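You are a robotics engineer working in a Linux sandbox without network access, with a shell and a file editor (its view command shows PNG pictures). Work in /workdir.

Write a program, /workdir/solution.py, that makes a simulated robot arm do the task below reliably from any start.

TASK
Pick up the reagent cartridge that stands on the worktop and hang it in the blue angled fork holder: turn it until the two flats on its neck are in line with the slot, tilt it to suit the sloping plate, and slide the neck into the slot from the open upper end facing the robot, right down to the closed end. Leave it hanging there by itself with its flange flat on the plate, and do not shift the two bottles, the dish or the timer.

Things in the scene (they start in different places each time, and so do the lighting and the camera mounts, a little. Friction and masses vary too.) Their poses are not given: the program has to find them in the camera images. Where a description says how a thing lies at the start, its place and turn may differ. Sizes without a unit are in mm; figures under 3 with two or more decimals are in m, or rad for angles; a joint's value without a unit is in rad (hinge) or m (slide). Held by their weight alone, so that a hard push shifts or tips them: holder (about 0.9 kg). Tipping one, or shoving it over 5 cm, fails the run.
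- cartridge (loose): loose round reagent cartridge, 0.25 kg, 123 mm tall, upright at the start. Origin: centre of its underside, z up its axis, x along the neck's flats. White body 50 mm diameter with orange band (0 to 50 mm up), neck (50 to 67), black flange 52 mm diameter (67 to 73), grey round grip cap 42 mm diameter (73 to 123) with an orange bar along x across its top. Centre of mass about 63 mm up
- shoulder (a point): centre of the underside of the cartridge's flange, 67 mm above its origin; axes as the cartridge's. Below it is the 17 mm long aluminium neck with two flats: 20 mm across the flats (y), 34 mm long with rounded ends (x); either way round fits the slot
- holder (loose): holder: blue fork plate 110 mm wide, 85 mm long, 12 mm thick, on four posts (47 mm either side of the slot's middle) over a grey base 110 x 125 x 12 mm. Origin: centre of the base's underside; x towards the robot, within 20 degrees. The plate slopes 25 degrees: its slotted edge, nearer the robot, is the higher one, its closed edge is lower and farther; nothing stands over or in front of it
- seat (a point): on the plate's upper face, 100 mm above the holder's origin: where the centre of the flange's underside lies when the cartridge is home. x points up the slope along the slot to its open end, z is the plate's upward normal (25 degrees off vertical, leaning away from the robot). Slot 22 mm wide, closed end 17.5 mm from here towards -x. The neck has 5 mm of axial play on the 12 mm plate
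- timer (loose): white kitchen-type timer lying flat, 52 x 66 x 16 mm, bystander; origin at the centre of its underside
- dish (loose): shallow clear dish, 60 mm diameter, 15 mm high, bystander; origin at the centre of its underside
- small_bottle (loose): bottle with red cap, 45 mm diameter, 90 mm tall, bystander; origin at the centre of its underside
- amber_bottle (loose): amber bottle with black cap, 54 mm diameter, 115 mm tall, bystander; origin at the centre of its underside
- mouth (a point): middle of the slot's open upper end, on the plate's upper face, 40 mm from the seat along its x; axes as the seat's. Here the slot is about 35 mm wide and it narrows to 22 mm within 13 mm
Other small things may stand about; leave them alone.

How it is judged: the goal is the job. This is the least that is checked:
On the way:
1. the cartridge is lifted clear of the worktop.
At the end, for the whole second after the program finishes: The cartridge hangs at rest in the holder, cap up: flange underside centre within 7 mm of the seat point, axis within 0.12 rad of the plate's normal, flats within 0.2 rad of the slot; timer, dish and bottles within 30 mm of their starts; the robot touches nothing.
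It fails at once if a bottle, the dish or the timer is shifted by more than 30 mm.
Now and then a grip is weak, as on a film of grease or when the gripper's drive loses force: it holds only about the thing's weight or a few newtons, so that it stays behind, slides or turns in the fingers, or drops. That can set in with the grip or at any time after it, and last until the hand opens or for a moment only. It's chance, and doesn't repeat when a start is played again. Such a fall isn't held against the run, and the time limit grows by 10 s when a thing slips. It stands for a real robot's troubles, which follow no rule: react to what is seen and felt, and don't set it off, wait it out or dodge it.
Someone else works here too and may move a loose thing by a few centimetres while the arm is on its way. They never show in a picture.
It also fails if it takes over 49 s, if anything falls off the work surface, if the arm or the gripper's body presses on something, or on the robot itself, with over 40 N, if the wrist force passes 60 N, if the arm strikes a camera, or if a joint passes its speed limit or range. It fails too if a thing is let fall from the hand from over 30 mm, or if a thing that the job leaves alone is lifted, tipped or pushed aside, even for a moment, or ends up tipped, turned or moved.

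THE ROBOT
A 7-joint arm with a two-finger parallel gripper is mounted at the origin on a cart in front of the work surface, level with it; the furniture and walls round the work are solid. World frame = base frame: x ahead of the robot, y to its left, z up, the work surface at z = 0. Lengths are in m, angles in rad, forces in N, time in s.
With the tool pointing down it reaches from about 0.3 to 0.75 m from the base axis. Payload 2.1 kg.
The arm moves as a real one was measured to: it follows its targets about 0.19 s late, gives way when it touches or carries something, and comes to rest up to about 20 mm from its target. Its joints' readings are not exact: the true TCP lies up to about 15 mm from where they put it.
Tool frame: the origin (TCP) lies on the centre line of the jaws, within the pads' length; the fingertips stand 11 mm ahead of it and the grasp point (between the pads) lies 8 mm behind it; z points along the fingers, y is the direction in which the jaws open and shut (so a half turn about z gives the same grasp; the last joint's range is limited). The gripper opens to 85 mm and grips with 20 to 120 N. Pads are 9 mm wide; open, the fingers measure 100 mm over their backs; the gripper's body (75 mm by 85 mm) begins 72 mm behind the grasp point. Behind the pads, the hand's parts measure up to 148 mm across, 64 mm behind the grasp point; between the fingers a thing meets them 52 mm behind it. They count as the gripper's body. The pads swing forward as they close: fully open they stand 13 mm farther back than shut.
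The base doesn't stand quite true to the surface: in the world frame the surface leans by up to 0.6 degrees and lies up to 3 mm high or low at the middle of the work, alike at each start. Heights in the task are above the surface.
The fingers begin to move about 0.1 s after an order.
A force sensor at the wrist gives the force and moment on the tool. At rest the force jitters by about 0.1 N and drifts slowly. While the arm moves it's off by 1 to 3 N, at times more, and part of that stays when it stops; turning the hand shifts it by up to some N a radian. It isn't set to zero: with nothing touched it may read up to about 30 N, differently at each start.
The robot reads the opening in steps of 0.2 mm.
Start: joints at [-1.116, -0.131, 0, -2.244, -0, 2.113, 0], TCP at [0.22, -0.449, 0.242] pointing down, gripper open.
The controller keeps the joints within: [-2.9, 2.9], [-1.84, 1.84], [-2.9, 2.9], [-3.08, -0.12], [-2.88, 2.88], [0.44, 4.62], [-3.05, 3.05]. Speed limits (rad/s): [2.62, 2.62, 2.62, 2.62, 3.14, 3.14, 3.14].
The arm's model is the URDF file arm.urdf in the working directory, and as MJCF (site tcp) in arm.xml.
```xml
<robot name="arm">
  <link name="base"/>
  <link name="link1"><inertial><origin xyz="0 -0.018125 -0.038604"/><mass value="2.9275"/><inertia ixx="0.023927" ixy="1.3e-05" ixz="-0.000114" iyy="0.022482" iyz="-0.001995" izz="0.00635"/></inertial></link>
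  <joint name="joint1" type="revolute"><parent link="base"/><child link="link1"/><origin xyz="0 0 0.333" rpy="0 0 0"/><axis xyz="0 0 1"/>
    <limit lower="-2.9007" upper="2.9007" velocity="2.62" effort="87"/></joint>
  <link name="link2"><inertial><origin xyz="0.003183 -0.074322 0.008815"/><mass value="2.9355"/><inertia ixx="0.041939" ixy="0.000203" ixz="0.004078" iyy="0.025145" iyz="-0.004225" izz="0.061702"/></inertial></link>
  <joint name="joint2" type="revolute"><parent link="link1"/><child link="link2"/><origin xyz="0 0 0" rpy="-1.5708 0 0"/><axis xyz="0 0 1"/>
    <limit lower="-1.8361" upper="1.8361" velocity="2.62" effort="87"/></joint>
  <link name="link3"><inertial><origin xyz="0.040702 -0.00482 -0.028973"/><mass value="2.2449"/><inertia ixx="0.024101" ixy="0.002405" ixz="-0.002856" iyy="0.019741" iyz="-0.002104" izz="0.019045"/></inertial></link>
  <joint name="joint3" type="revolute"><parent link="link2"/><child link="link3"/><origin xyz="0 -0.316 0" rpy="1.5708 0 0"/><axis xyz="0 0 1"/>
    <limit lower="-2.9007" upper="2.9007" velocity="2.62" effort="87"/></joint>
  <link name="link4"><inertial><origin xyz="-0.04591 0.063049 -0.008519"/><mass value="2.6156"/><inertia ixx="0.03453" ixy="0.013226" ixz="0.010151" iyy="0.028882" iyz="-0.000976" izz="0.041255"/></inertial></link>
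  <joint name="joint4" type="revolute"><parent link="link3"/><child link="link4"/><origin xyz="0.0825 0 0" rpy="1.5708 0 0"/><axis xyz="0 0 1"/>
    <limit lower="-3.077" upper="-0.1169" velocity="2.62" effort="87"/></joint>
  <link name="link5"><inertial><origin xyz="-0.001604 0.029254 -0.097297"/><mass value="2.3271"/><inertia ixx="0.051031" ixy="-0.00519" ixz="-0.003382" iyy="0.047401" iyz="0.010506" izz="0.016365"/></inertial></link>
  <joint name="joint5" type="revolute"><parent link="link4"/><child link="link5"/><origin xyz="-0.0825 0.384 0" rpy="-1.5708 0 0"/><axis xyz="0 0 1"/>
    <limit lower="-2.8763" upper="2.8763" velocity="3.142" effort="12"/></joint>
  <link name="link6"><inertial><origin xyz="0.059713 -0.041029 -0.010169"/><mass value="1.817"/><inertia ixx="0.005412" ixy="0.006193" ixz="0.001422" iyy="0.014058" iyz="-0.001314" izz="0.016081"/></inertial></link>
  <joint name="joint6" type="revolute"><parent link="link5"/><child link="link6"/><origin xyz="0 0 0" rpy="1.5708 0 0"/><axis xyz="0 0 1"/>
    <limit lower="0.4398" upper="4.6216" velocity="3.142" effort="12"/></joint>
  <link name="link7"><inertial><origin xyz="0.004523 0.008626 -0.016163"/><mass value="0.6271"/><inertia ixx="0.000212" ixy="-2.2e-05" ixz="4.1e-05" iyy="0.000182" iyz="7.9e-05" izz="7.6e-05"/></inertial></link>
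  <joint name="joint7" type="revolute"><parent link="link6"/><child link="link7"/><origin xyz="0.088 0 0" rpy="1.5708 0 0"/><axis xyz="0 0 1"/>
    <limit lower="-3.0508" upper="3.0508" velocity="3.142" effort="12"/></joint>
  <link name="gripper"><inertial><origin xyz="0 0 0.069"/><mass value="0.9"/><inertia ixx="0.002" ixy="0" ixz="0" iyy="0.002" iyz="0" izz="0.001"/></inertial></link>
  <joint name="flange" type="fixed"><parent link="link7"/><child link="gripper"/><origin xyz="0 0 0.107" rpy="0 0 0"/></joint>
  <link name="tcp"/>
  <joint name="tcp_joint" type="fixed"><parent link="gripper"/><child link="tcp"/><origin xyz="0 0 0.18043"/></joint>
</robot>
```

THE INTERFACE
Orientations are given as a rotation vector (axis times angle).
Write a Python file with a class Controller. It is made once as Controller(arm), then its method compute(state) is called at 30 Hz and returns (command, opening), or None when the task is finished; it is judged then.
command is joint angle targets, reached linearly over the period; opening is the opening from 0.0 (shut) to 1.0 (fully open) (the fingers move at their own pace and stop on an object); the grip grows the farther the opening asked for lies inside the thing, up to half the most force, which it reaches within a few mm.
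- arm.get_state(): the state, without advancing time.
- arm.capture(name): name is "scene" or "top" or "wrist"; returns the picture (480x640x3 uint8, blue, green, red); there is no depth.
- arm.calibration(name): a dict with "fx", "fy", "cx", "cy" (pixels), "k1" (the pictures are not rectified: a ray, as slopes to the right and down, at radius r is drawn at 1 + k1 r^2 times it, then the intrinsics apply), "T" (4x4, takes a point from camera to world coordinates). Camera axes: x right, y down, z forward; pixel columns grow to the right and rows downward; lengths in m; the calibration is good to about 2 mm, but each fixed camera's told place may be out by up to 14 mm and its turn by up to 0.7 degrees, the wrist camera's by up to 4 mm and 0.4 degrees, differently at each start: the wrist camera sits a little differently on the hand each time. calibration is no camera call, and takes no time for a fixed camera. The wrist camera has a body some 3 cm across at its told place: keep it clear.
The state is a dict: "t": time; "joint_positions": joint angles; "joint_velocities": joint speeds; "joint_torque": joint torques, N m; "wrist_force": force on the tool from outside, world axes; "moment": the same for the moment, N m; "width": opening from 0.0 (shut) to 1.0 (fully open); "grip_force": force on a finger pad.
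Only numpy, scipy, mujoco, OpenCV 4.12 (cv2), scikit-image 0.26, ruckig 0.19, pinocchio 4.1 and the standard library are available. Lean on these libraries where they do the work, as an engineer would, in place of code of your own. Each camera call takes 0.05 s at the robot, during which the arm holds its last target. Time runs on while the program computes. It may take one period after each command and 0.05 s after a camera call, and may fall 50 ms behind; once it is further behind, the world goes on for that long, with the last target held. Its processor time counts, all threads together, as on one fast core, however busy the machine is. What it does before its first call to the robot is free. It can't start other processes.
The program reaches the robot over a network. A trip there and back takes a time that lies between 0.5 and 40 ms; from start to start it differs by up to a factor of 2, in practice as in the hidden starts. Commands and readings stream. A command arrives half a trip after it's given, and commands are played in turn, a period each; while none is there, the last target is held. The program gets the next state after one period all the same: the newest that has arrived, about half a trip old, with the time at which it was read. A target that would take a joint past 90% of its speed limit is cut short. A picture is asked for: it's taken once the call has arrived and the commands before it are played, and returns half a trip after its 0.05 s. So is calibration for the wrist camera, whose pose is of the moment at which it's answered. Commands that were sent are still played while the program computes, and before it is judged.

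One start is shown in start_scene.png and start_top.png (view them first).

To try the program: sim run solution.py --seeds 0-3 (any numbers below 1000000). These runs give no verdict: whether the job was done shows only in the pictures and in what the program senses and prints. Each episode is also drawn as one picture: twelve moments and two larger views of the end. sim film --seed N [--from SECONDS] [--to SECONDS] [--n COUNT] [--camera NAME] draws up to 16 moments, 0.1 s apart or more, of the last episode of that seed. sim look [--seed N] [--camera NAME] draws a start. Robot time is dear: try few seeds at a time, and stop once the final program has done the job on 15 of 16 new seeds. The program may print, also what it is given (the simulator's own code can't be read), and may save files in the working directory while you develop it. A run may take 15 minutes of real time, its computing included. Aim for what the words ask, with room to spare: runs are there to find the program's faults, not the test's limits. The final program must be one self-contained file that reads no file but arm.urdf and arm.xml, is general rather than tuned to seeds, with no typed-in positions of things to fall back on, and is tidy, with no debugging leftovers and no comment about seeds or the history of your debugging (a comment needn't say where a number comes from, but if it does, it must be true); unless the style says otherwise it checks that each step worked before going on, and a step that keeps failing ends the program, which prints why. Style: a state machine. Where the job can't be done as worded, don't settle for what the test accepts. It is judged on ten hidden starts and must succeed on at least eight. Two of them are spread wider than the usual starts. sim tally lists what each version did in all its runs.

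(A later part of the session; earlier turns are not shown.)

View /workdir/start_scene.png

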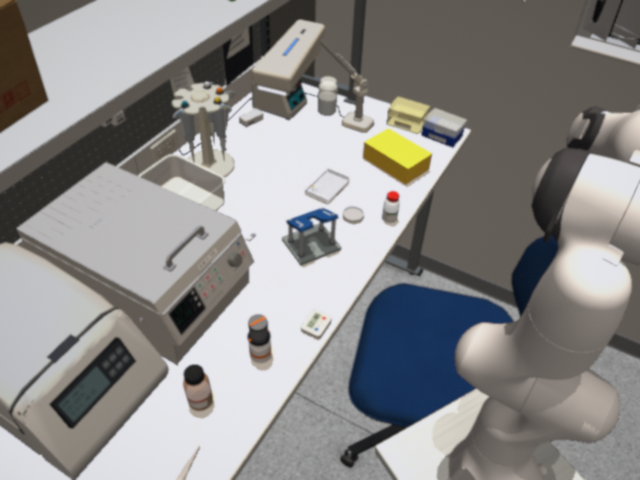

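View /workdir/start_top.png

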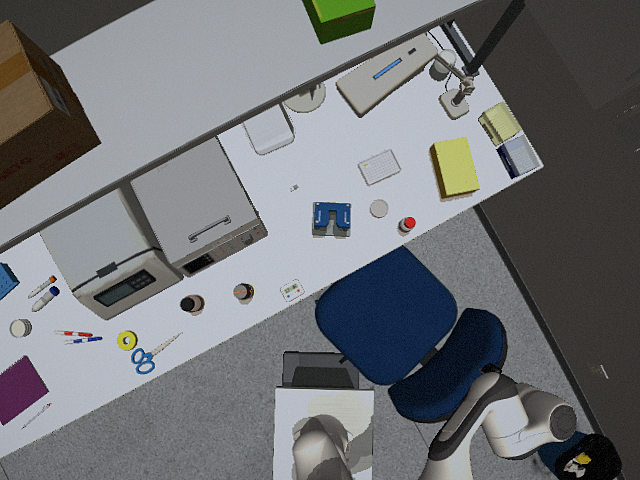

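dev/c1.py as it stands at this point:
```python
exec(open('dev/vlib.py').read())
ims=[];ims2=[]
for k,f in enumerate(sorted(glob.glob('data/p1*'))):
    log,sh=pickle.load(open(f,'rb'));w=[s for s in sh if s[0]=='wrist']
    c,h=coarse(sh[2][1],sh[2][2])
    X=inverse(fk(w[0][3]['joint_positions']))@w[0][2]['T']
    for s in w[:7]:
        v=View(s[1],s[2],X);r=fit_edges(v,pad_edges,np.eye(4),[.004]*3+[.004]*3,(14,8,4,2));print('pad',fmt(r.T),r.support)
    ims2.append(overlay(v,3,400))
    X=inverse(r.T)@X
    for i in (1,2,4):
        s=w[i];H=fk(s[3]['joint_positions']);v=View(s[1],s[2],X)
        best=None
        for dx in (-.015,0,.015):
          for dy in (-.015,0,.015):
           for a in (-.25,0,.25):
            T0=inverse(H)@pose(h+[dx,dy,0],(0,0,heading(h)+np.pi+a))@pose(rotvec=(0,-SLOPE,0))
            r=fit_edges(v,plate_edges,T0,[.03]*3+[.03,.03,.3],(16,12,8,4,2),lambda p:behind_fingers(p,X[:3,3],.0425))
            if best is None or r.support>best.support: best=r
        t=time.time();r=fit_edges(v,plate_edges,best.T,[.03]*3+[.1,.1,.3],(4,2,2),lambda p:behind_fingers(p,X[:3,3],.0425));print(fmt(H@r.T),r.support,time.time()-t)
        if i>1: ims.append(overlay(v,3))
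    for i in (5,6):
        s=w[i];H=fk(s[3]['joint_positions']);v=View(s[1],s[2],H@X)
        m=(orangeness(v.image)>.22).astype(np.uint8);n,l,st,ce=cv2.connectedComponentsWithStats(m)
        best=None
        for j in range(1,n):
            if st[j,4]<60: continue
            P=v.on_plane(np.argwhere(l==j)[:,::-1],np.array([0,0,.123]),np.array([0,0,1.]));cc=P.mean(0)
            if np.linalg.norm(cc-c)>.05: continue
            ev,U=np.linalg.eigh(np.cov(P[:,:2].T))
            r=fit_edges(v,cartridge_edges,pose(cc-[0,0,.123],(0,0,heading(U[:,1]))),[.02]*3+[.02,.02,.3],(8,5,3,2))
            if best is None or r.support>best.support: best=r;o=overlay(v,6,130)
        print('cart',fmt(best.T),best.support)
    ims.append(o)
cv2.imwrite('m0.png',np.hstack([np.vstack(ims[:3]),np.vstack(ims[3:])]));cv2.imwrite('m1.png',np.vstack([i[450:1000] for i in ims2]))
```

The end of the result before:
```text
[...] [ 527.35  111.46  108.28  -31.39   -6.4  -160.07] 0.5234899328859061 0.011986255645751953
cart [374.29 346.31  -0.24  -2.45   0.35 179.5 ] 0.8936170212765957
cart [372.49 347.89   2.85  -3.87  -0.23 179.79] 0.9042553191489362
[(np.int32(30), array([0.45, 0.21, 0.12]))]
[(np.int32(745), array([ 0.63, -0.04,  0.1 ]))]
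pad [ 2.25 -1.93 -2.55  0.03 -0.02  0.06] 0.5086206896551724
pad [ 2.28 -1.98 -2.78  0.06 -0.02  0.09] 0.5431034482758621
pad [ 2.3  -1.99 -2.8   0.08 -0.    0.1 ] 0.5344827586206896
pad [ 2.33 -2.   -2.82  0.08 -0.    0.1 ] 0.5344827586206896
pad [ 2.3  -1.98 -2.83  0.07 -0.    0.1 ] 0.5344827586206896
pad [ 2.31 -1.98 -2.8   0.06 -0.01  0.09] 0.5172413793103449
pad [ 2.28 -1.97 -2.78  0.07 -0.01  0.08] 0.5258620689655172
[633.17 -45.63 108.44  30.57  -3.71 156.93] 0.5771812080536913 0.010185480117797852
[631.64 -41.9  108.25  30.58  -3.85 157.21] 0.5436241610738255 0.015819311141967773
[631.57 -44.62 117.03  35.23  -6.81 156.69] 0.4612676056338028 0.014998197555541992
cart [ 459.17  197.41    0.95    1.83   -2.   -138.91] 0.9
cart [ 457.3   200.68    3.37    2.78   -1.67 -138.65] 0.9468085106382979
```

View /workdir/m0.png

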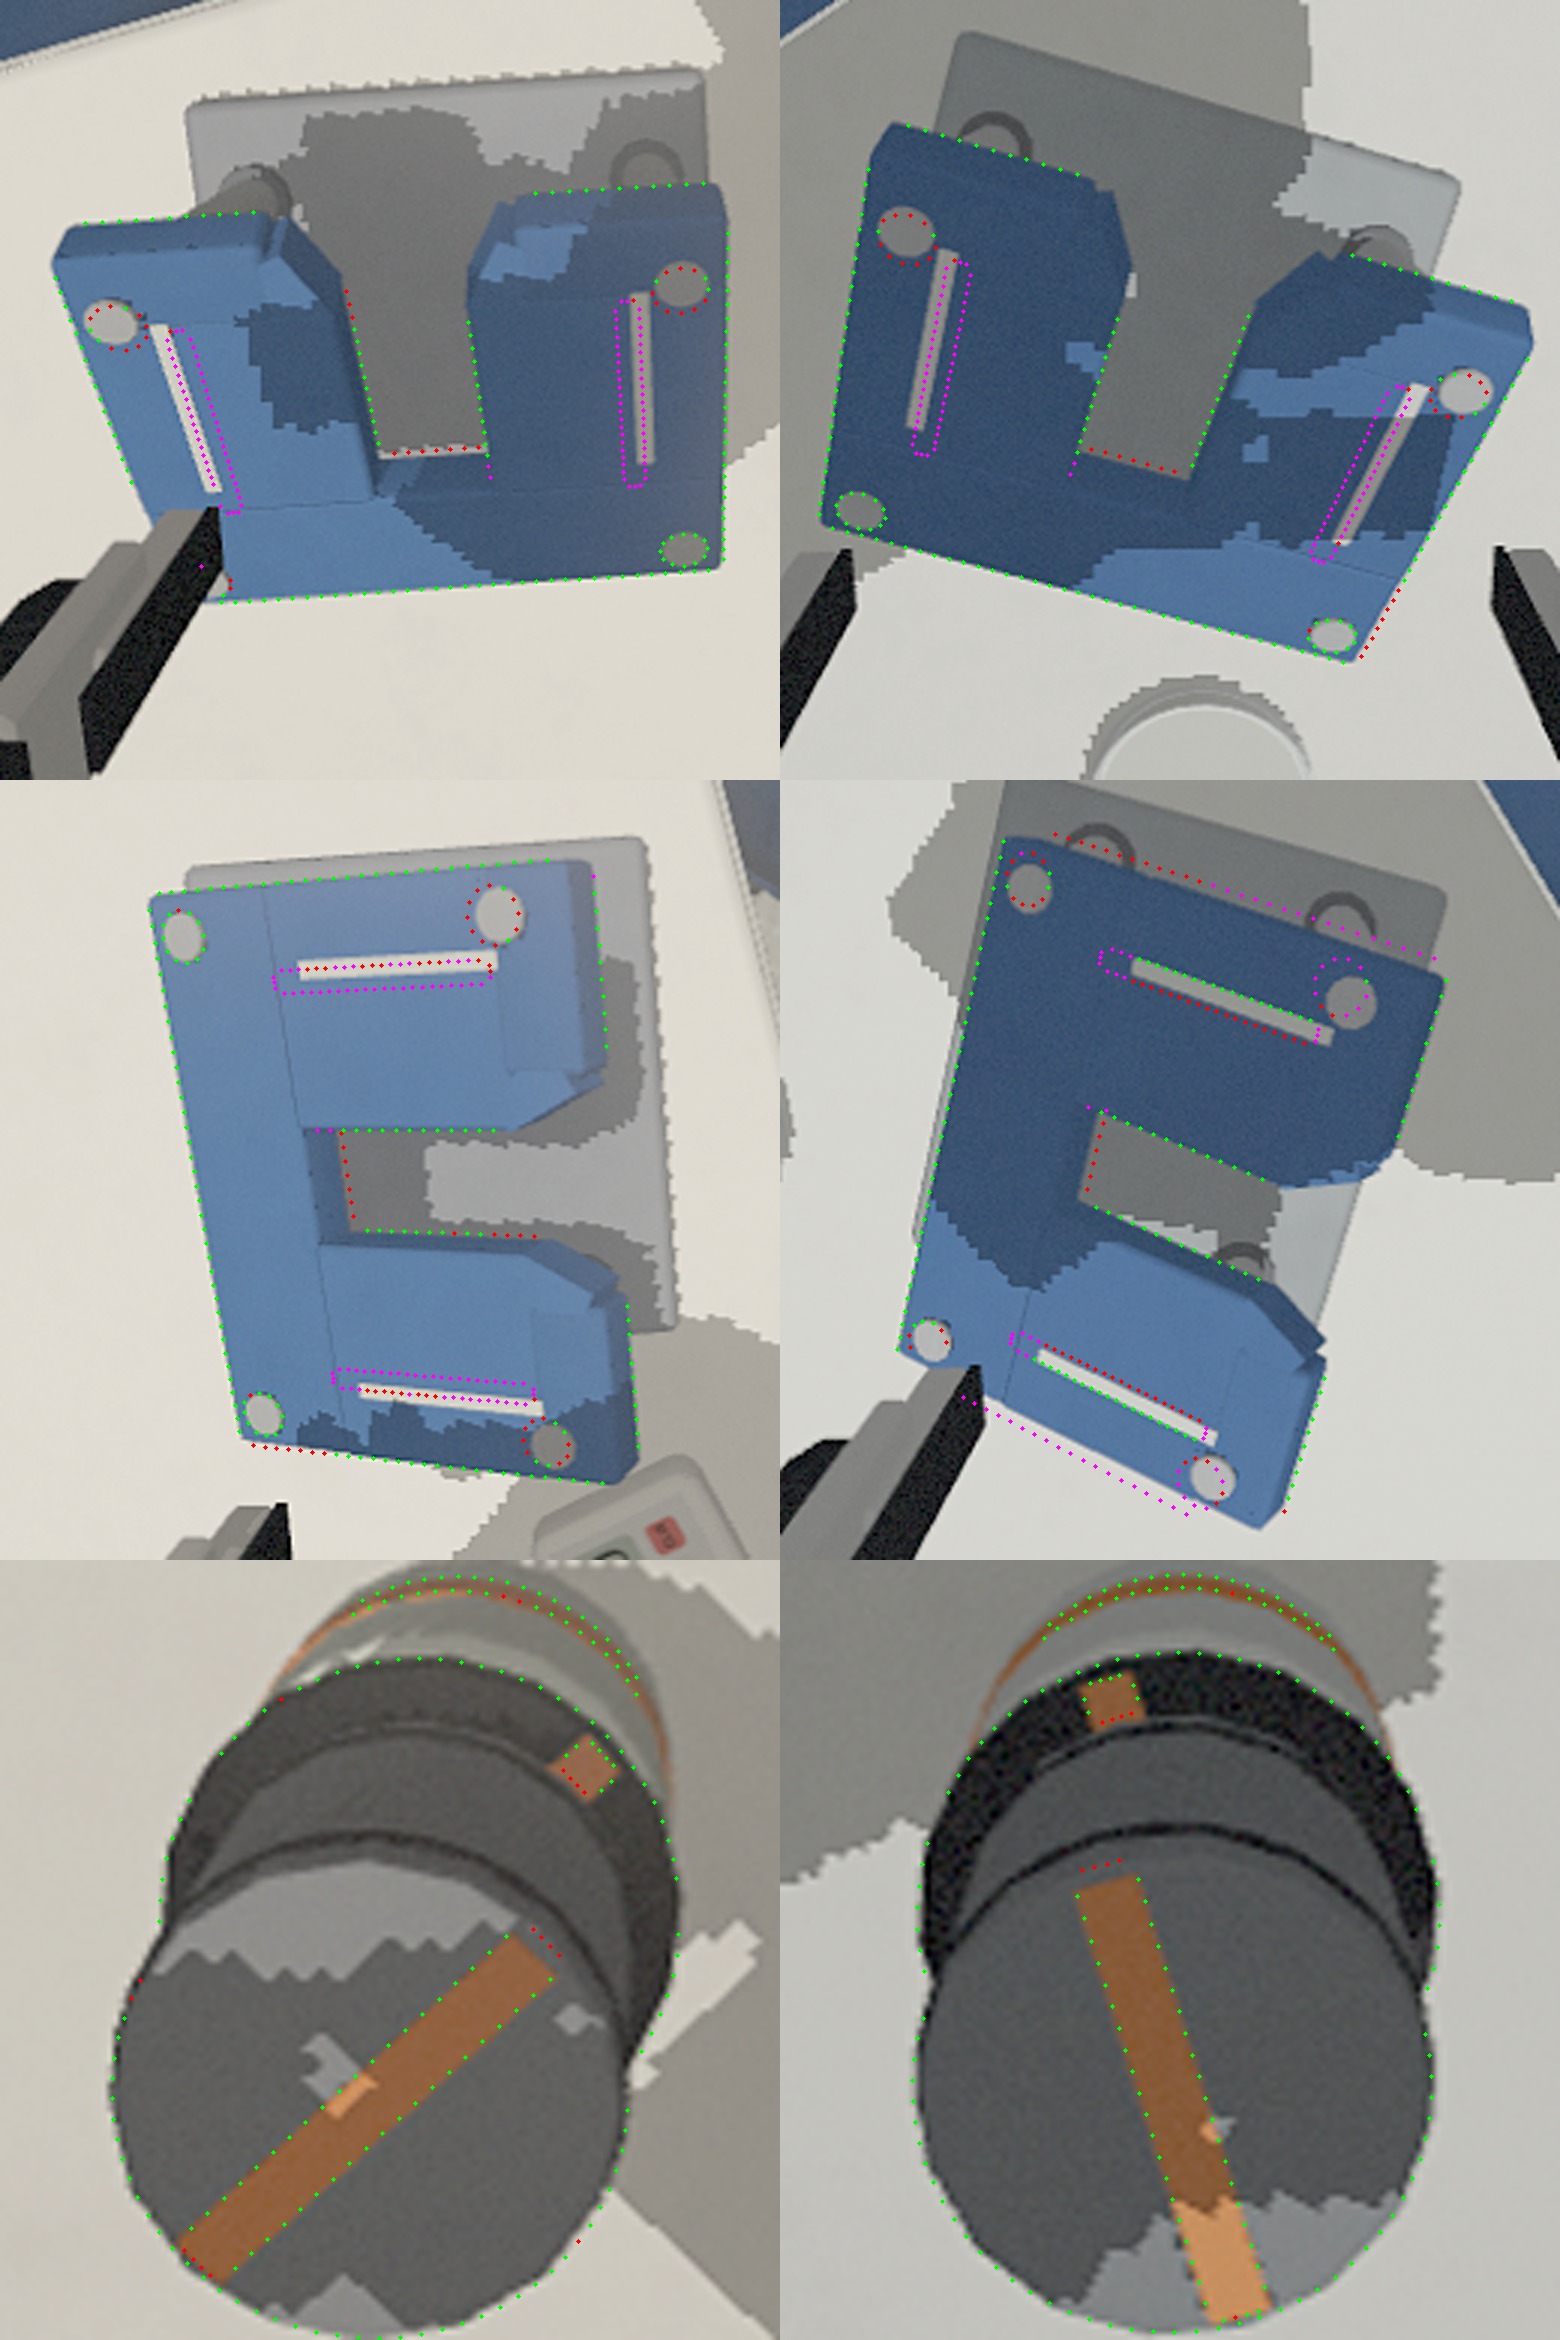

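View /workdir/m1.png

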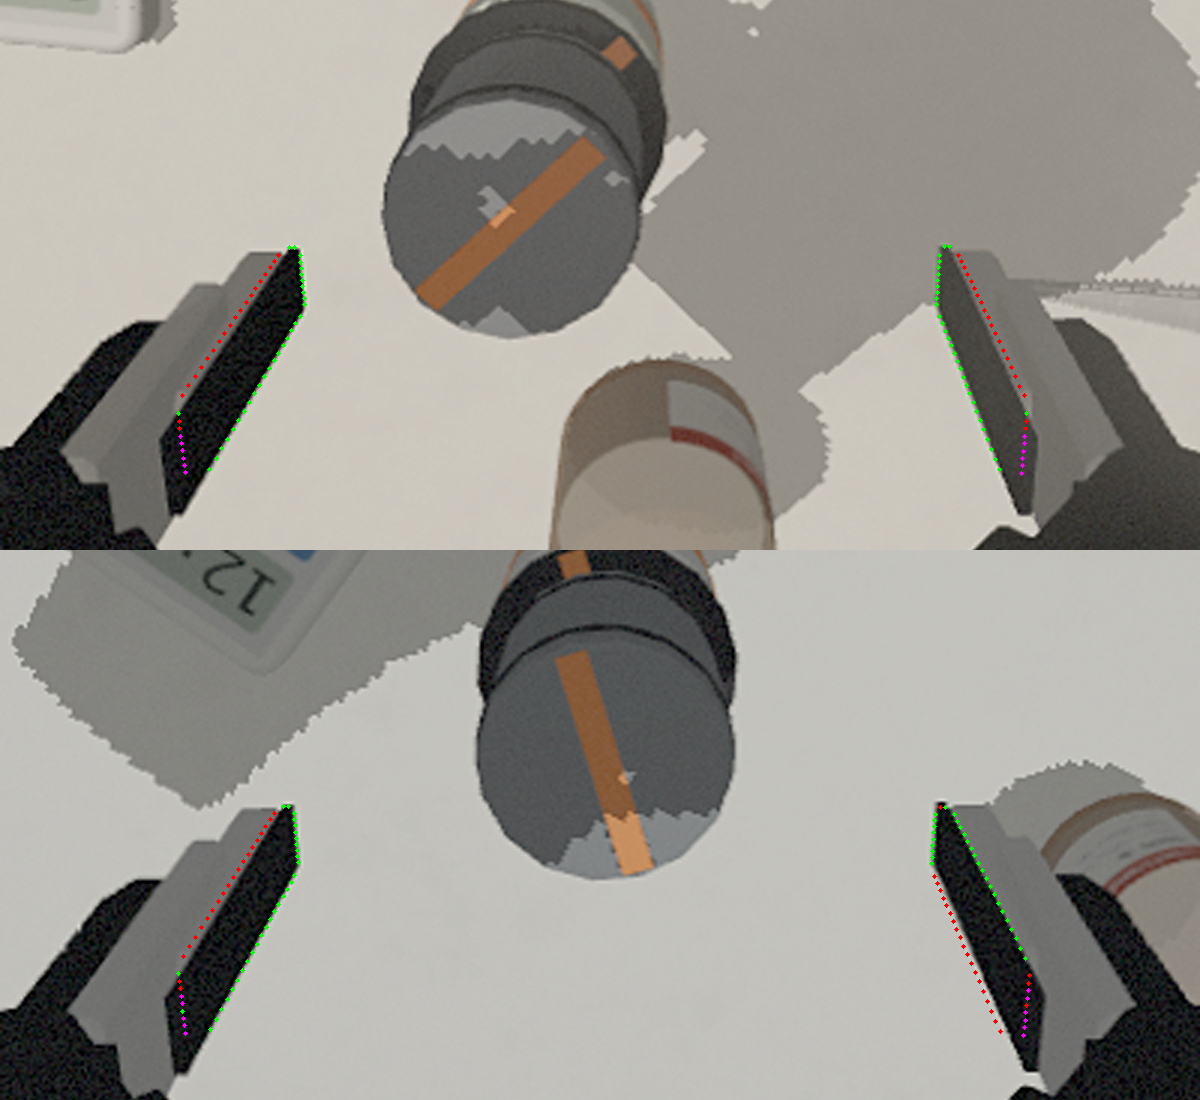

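```bash
cd /workdir; mkdir -p data/w data/t; for s in $(seq 20 49); do p=$(sim look --seed $s --camera wrist | cut -d' ' -f2); mv $p data/w/$s.png; p=$(sim look --seed $s --camera top | cut -d' ' -f2); mv $p data/t/$s.png; done; for i in $(seq 3 14); do cp pics/look_$i.png data/t/$((i-1)).png; done
cat >> dev/vlib.py <<'E'
from scipy.spatial import cKDTree
def bundle(items,model,keys,iters=6,reach=(4,3,2)):
    "items: [view,T,spread,hidden]"
    for it in range(iters):
        A=np.eye(len(keys))/.002**2;b=np.zeros(len(keys));sup=[];rms=[]
        for item in items:
            v,T,sp,hid=item;r=fit_edges(v,model,T,sp,reach,hid);item[1]=T=r.T;sup.append(r.support)
            e,p,n,o,f,res,J=DBG;eye=apply(inverse(T),v.T[:3,3]);E0=model(eye);idx=cKDTree(E0[:,:3]).query(e[:,:3])[1];Jg=[]
            for k in keys:
                G[k]+=1e-7;E=model(eye);G[k]-=1e-7
                Jg.append(((v.project(apply(T,E[idx,:3]))-v.project(apply(T,E0[idx,:3])))*n).sum(1)/1e-7 if len(E)==len(E0) else np.zeros(len(idx)))
            Jg=np.array(Jg).T;w=f/(1+(res/(1.5 if it<iters/2 else .5))**2)**2;rms.append(np.median(abs(res[f])))
            Hh=np.linalg.inv(J.T@(w[:,None]*J)+np.diag(1/np.array(sp)**2)*.1);Jr=Jg-J@Hh@(J.T@(w[:,None]*Jg))
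            A+=Jr.T@(w[:,None]*Jr);b+=Jr.T@(w*res)
        d=np.linalg.solve(A,b)
        for k,x in zip(keys,d): G[k]+=x
    print({k:round(float(G[k])*1e3,2) for k in keys},'sd',np.sqrt(np.diag(np.linalg.inv(A)))*300,'\nsupport',np.array(sup),'med',np.median(rms))
E
cat > dev/c2.py <<'E'
exec(open('dev/vlib.py').read())
G.update(sx0=-.014,sx1=.026,sy=.04,sw=.0015,cx1=.028,cr=.0045,pz0=-.045,pt=.0015,bl=.019,m0=.0205)
L=[pickle.load(open(f,'rb'))[1] for f in sorted(glob.glob('data/p1*'))]
cal=L[0][1][2];X0=inverse(fk(L[0][1][3]['joint_positions']))@cal['T']
it=[]
for f in sorted(glob.glob('data/w/*')):
    v=View(cv2.imread(f),cal,X0);r=max((fit_edges(v,pad_edges,pose([x,y,0]),[.004]*3+[.004]*3,(10,6,4,2)) for x in (-.002,.002) for y in (-.002,.002)),key=lambda r:r.support);it.append([v,r.T,[.004]*6,None])
bundle(it,pad_edges,['pt','px','pz0'],8)
R=np.array([fmt(i[1]) for i in it]);print(R,R.mean(0),R.std(0))
P=[];C=[];Hs=[];Hc=[]
for sh in L:
    w=[s for s in sh if s[0]=='wrist'];c,h=coarse(sh[2][1],sh[2][2])
    r=fit_edges(View(w[1][1],cal,X0),pad_edges,np.eye(4),[.004]*6,(14,8,4,2,2));X=inverse(r.T)@X0;print(fmt(r.T),r.support)
    hid=lambda p:behind_fingers(p,X0[:3,3],.0425)
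    for i in (1,2,3,4):
        s=w[i];H=fk(s[3]['joint_positions']);v=View(s[1],s[2],X)
        r=max((fit_edges(v,plate_edges,inverse(H)@pose(h+[dx,dy,0],(0,0,heading(h)+np.pi+a))@pose(rotvec=(0,-SLOPE,0)),[.03]*3+[.03,.03,.3],(16,12,8,4,2),hid) for dx in (-.015,0,.015) for dy in (-.015,0,.015) for a in (-.25,0,.25)),key=lambda r:r.support)
        P.append([v,r.T,[.03]*3+[.1]*3,hid]);Hs.append(H)
    for i in (5,6,7):
        s=w[i];H=fk(s[3]['joint_positions']);v=View(s[1],s[2],H@X)
        m=(orangeness(v.image)>.22).astype(np.uint8);n,l,st,ce=cv2.connectedComponentsWithStats(m);best=None
        for j in range(1,n):
            if st[j,4]<60: continue
            Q=v.on_plane(np.argwhere(l==j)[:,::-1],np.array([0,0,.123]),np.array([0,0,1.]));cc=Q.mean(0)
            if np.linalg.norm(cc-c)>.05: continue
            ev,U=np.linalg.eigh(np.cov(Q[:,:2].T))
            r=fit_edges(v,cartridge_edges,pose(cc-[0,0,.123],(0,0,heading(U[:,1]))),[.02]*3+[.02,.02,.3],(8,5,3,2))
            if best is None or r.support>best.support: best=r
        C.append([v,best.T,[.02]*3+[.1]*3,None])
bundle(P,plate_edges,'sx0 sx1 sy sw cx0 cx1 cr cz ch'.split(),10)
for p,H in zip(P,Hs): T=H@p[1];print(T[:3,3]*1e3,Rot.from_matrix(T[:3,:3]).as_euler('ZYX',degrees=True))
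bundle(C,cartridge_edges,'bl bw cap band band0 band1 m0 m1 mw'.split(),10)
for p in C: T=p[1];print(T[:3,3]*1e3,Rot.from_matrix(T[:3,:3]).as_euler('XYZ',degrees=True))
E
python dev/c2.py
```

```text
{'pt': 1.38, 'px': 4.39, 'pz0': -46.38} sd [0.01 0.01 0.03] 
support [0.89 1.   1.   1.   1.   1.   1.   1.   1.   1.   1.   1.   1.   1.   1.   1.   1.   1.   1.   1.   1.   1.   1.   1.   1.   1.   1.   1.   1.   1.  ] med 0.0754897128071228
[[-0.42 -1.05 -3.05 -0.17  0.18  0.02]
 [-1.71 -1.16 -2.43  0.18 -0.16  0.01]
 [ 0.93 -1.49 -0.15  0.01 -0.27 -0.09]
 [ 0.47 -1.37 -4.85  0.16 -0.02 -0.01]
 [-3.52  2.14 -0.16 -0.21 -0.19 -0.05]
 [ 1.21  1.64 -1.89 -0.27 -0.25 -0.07]
 [ 2.67 -0.05 -2.58 -0.22  0.04  0.35]
 [-0.68 -3.38  0.01  0.16 -0.26 -0.03]
 [-2.31  0.73  0.09  0.07 -0.32  0.11]
 [ 1.75 -1.26 -3.41 -0.18 -0.06 -0.25]
 [ 1.61 -0.91  0.18 -0.31 -0.44  0.05]
 [-2.43 -3.92 -1.81  0.22 -0.02  0.33]
 [-0.79 -0.36 -3.25 -0.23 -0.06  0.43]
 [-4.07 -0.97 -0.83 -0.2  -0.15  0.39]
 [ 1.97  0.55 -1.96  0.17 -0.13 -0.02]
 [ 2.07 -1.61  1.13 -0.28 -0.07 -0.12]
 [-0.97 -2.38  0.44 -0.17 -0.34  0.05]
 [ 0.52 -0.02  1.09  0.1  -0.33  0.13]
 [ 1.42 -1.64 -2.66 -0.07 -0.04  0.22]
 [-1.79 -2.62 -1.49 -0.15  0.06 -0.  ]
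 [ 0.38  1.76  1.42 -0.21  0.07  0.01]
 [-2.36 -0.94 -4.44  0.11  0.26  0.07]
 [-0.11  0.64 -1.75  0.01 -0.25 -0.06]
 [-3.32 -0.9  -2.16  0.05 -0.2   0.23]
 [ 0.11  1.57 -4.21  0.07  0.15  0.05]
 [ 1.62 -0.79 -0.36  0.17 -0.09  0.07]
 [-3.03 -0.59 -1.69 -0.25 -0.32 -0.06]
 [-1.81 -0.53  1.18  0.32 -0.04  0.02]
 [-3.94  1.45 -0.14 -0.07 -0.3   0.21]
 [-2.1  -2.29 -2.   -0.17  0.03 -0.  ]] [-0.62 -0.66 -1.39 -0.05 -0.12  0.07] [1.95 1.48 1.72 0.18 0.17 0.16]
[(np.int32(37), array([0.35, 0.36, 0.12]))]
[(np.int32(777), array([0.51, 0.13, 0.1 ]))]
[ 1.16  1.73 -2.21 -0.1   0.02 -0.08] 1.0
[(np.int32(30), array([0.45, 0.21, 0.12]))]
[(np.int32(745), array([ 0.63, -0.04,  0.1 ]))]
[ 1.73 -2.12 -2.72 -0.24  0.   -0.08] 1.0
{'sx0': -13.06, 'sx1': 26.19, 'sy': 40.02, 'sw': 1.58, 'cx0': -35.66, 'cx1': 28.25, 'cr': 4.44, 'cz': 1.58, 'ch': 1.35} sd [0.04 0.04 0.01 0.01 0.08 0.06 0.02 0.08 0.03] 
support [0.99 0.99 0.62 0.95 0.98 0.95 1.   0.97] med 0.1298035370867242
[529.24 108.79 109.57] [-163.24  -21.72    1.29]
[527.19 111.31 108.8 ] [-163.16  -21.84    1.46]
[525.12 116.68  99.93] [-160.73  -24.92   -2.06]
[526.98 111.34 109.74] [-163.44  -21.66    1.75]
[633.02 -44.79 110.45] [159.15 -21.05   1.2 ]
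[631.63 -41.56 109.95] [159.44 -21.15   1.04]
[630.38 -44.6  107.85] [158.94 -22.     2.23]
[631.5  -41.86 111.93] [159.06 -21.     1.78]
{'bl': 19.33, 'bw': 2.63, 'cap': 20.93, 'band': 25.33, 'band0': 18.19, 'band1': 30.67, 'm0': 20.5, 'm1': 25.59, 'mw': 2.64} sd [0.06 0.01 0.03 0.07 0.4  0.38 0.6  0.05 0.03] 
support [0.96 0.95 0.86 0.97 0.96 0.96] med 0.1628120168798369
[374.04 346.18   0.17] [ -0.3   -1.6  179.49]
[371.3  347.46   1.19] [ -0.24  -1.44 179.74]
[371.27 347.39   1.26] [ -0.25  -1.43 179.62]
[458.85 198.36   0.71] [  -0.87   -1.55 -139.17]
[456.56 200.88   1.76] [  -0.69   -1.44 -138.92]
[456.54 200.89   1.78] [  -0.68   -1.44 -138.92]
```

```bash
cd /workdir; python -c "
import cv2,numpy as np
ims=[cv2.imread(f'data/t/{i}.png')[170:350,140:440] for i in range(20,50)]
cv2.imwrite('m.png',np.vstack([np.hstack(ims[i*5:i*5+5]) for i in range(6)]))
"; python - <<'E'
exec(open('/workdir/dev/vlib.py').read())
for f in sorted(glob.glob('/workdir/data/p1*')):
    sh=pickle.load(open(f,'rb'))[1];cv2.imwrite(f'/workdir/m{f[-4]}.png',np.hstack([cv2.resize(s[1][120:440,80:400],None,fx=3,fy=3,interpolation=cv2.INTER_CUBIC) for s in (sh[0],sh[2])]));print(f)
E
```

View /workdir/m.png

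View /workdir/m7.png

```text
/workdir/data/p1_17992165874.pk
/workdir/data/p1_17992165877.pk
```

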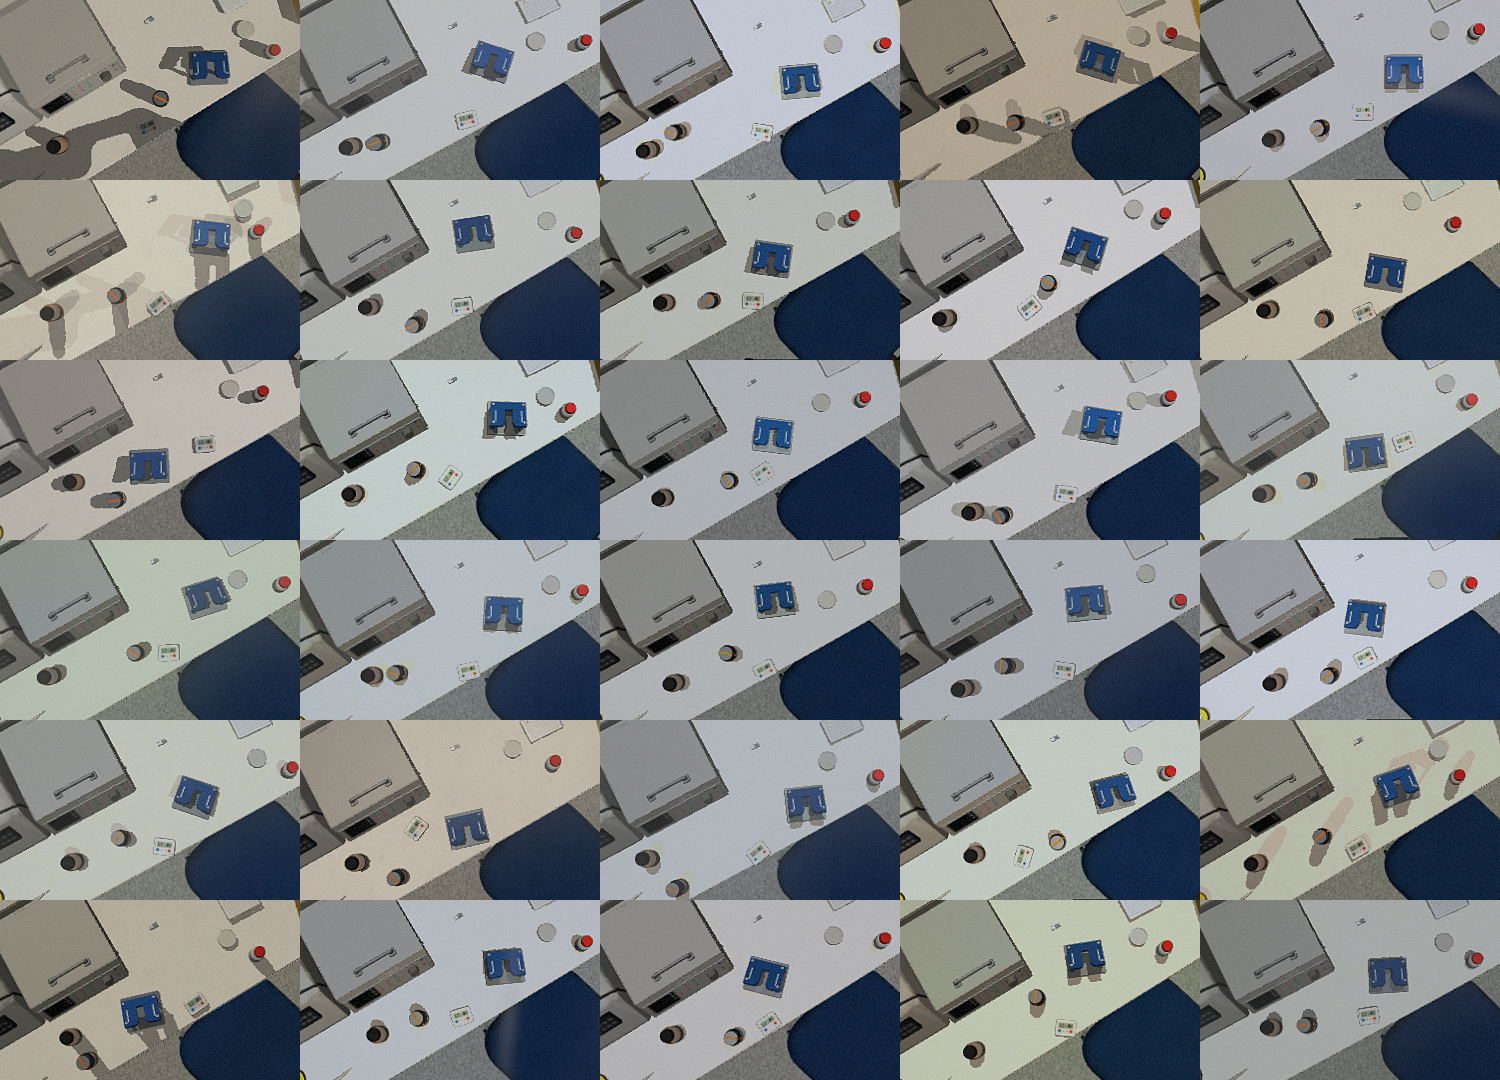

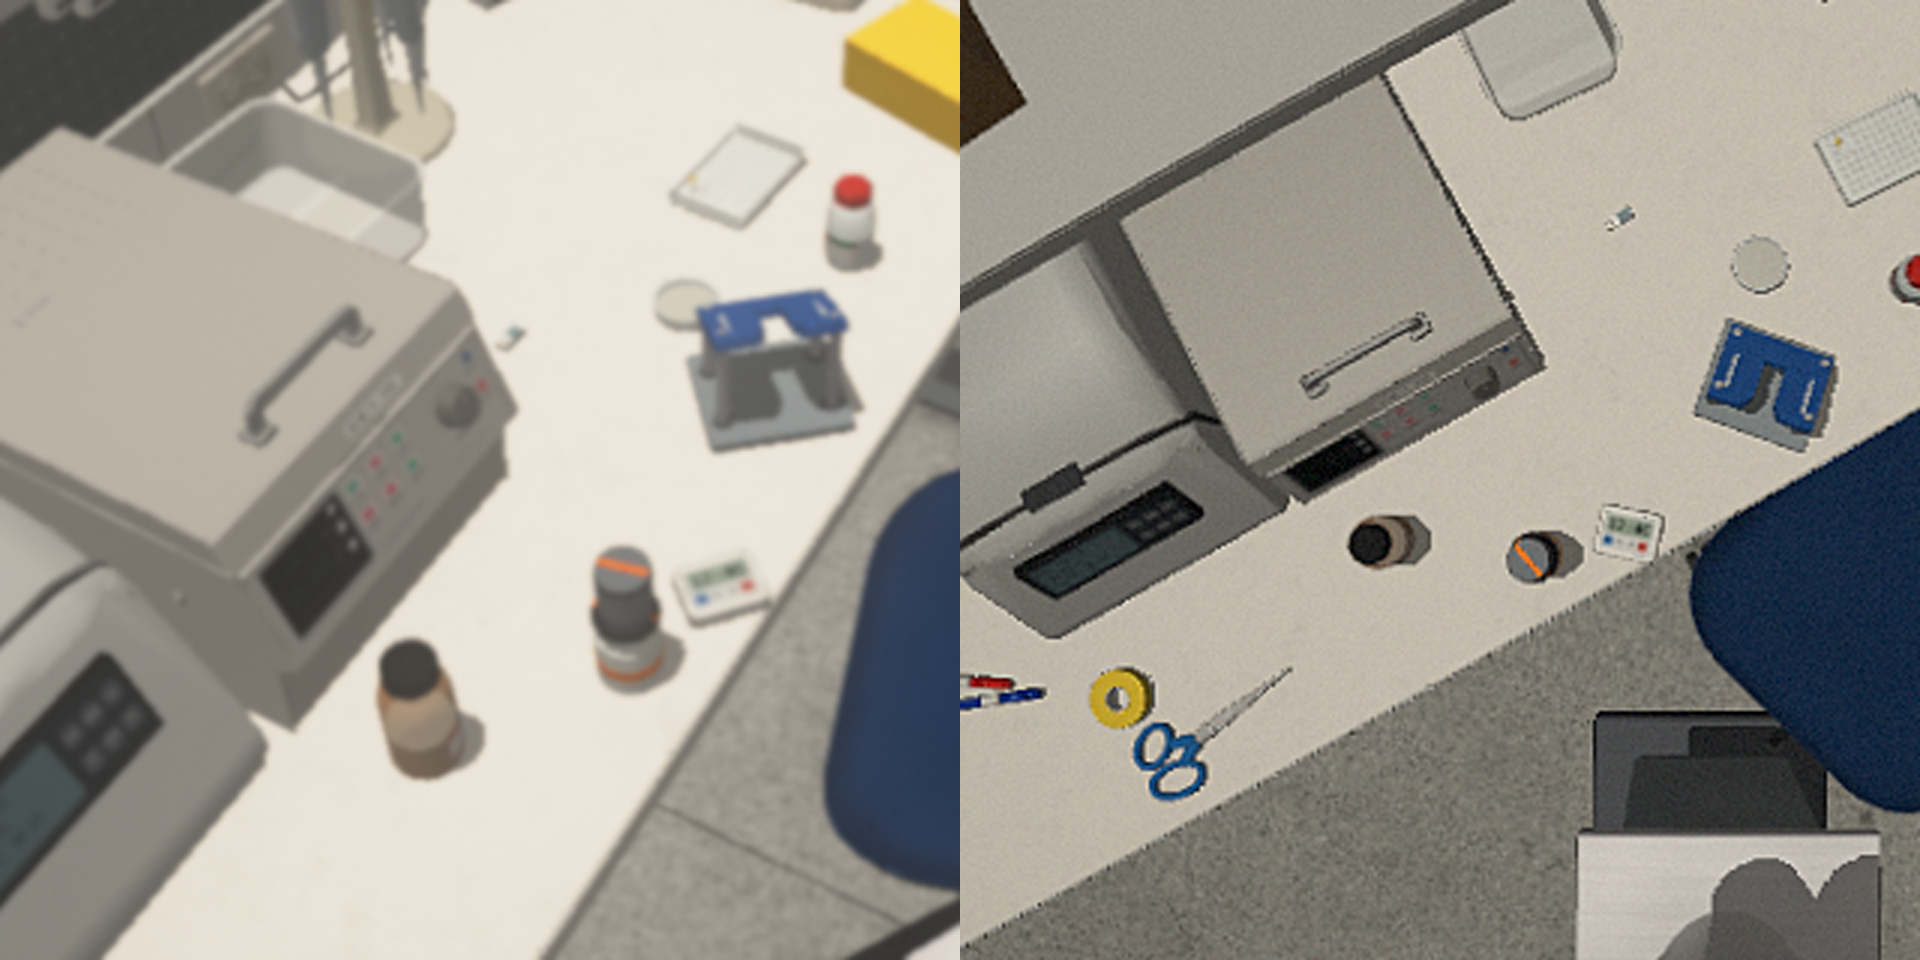

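```bash
cd /workdir; python - <<'E'
exec(open('/workdir/dev/vlib.py').read())
sh=pickle.load(open(sorted(glob.glob('data/p1*'))[1],'rb'))[1]
def tri(a,b):
    a=np.array(a)/3+[80,120];b=(np.array(b)-[960,0])/3+[80,120]
    o=[];d=[]
    for c,p in ((sh[0][2],a),(sh[2][2],b)): o.append(c['T'][:3,3]);d.append(c['T'][:3,:3]@rays(c,p)[0])
    t=np.linalg.lstsq(np.c_[d[0],-d[1]],o[1]-o[0],rcond=None)[0];p,q=o[0]+t[0]*d[0],o[1]+t[1]*d[1]
    return (q*1e3).round(),round(np.linalg.norm(p-q)*1e3)
print('cart top',tri((622,568),(1528,558)))
print('amber top',tri((408,665),(1370,543)))
print('panel low right',tri((516,410),(1545,367)))
print('panel low left',tri((297,660),(1305,503)))
print('panel up right',tri((475,315),(1522,330)))
print('top front right',tri((455,283),(1512,305)))
print('top front left',tri((210,545),(1250,452)))
print('handle',tri((300,350),(1365,355)))
E
```

```text
cart top (array([450., 206., 107.]), 14)
amber top (array([464., 366.,  92.]), 13)
panel low right (array([641., 192.,  88.]), 12)
panel low left (array([504., 431.,  99.]), 13)
panel up right (array([668., 206., 178.]), 13)
top front right (array([689., 213., 199.]), 16)
top front left (array([552., 458., 194.]), 16)
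handle (array([638., 341., 239.]), 7)
```

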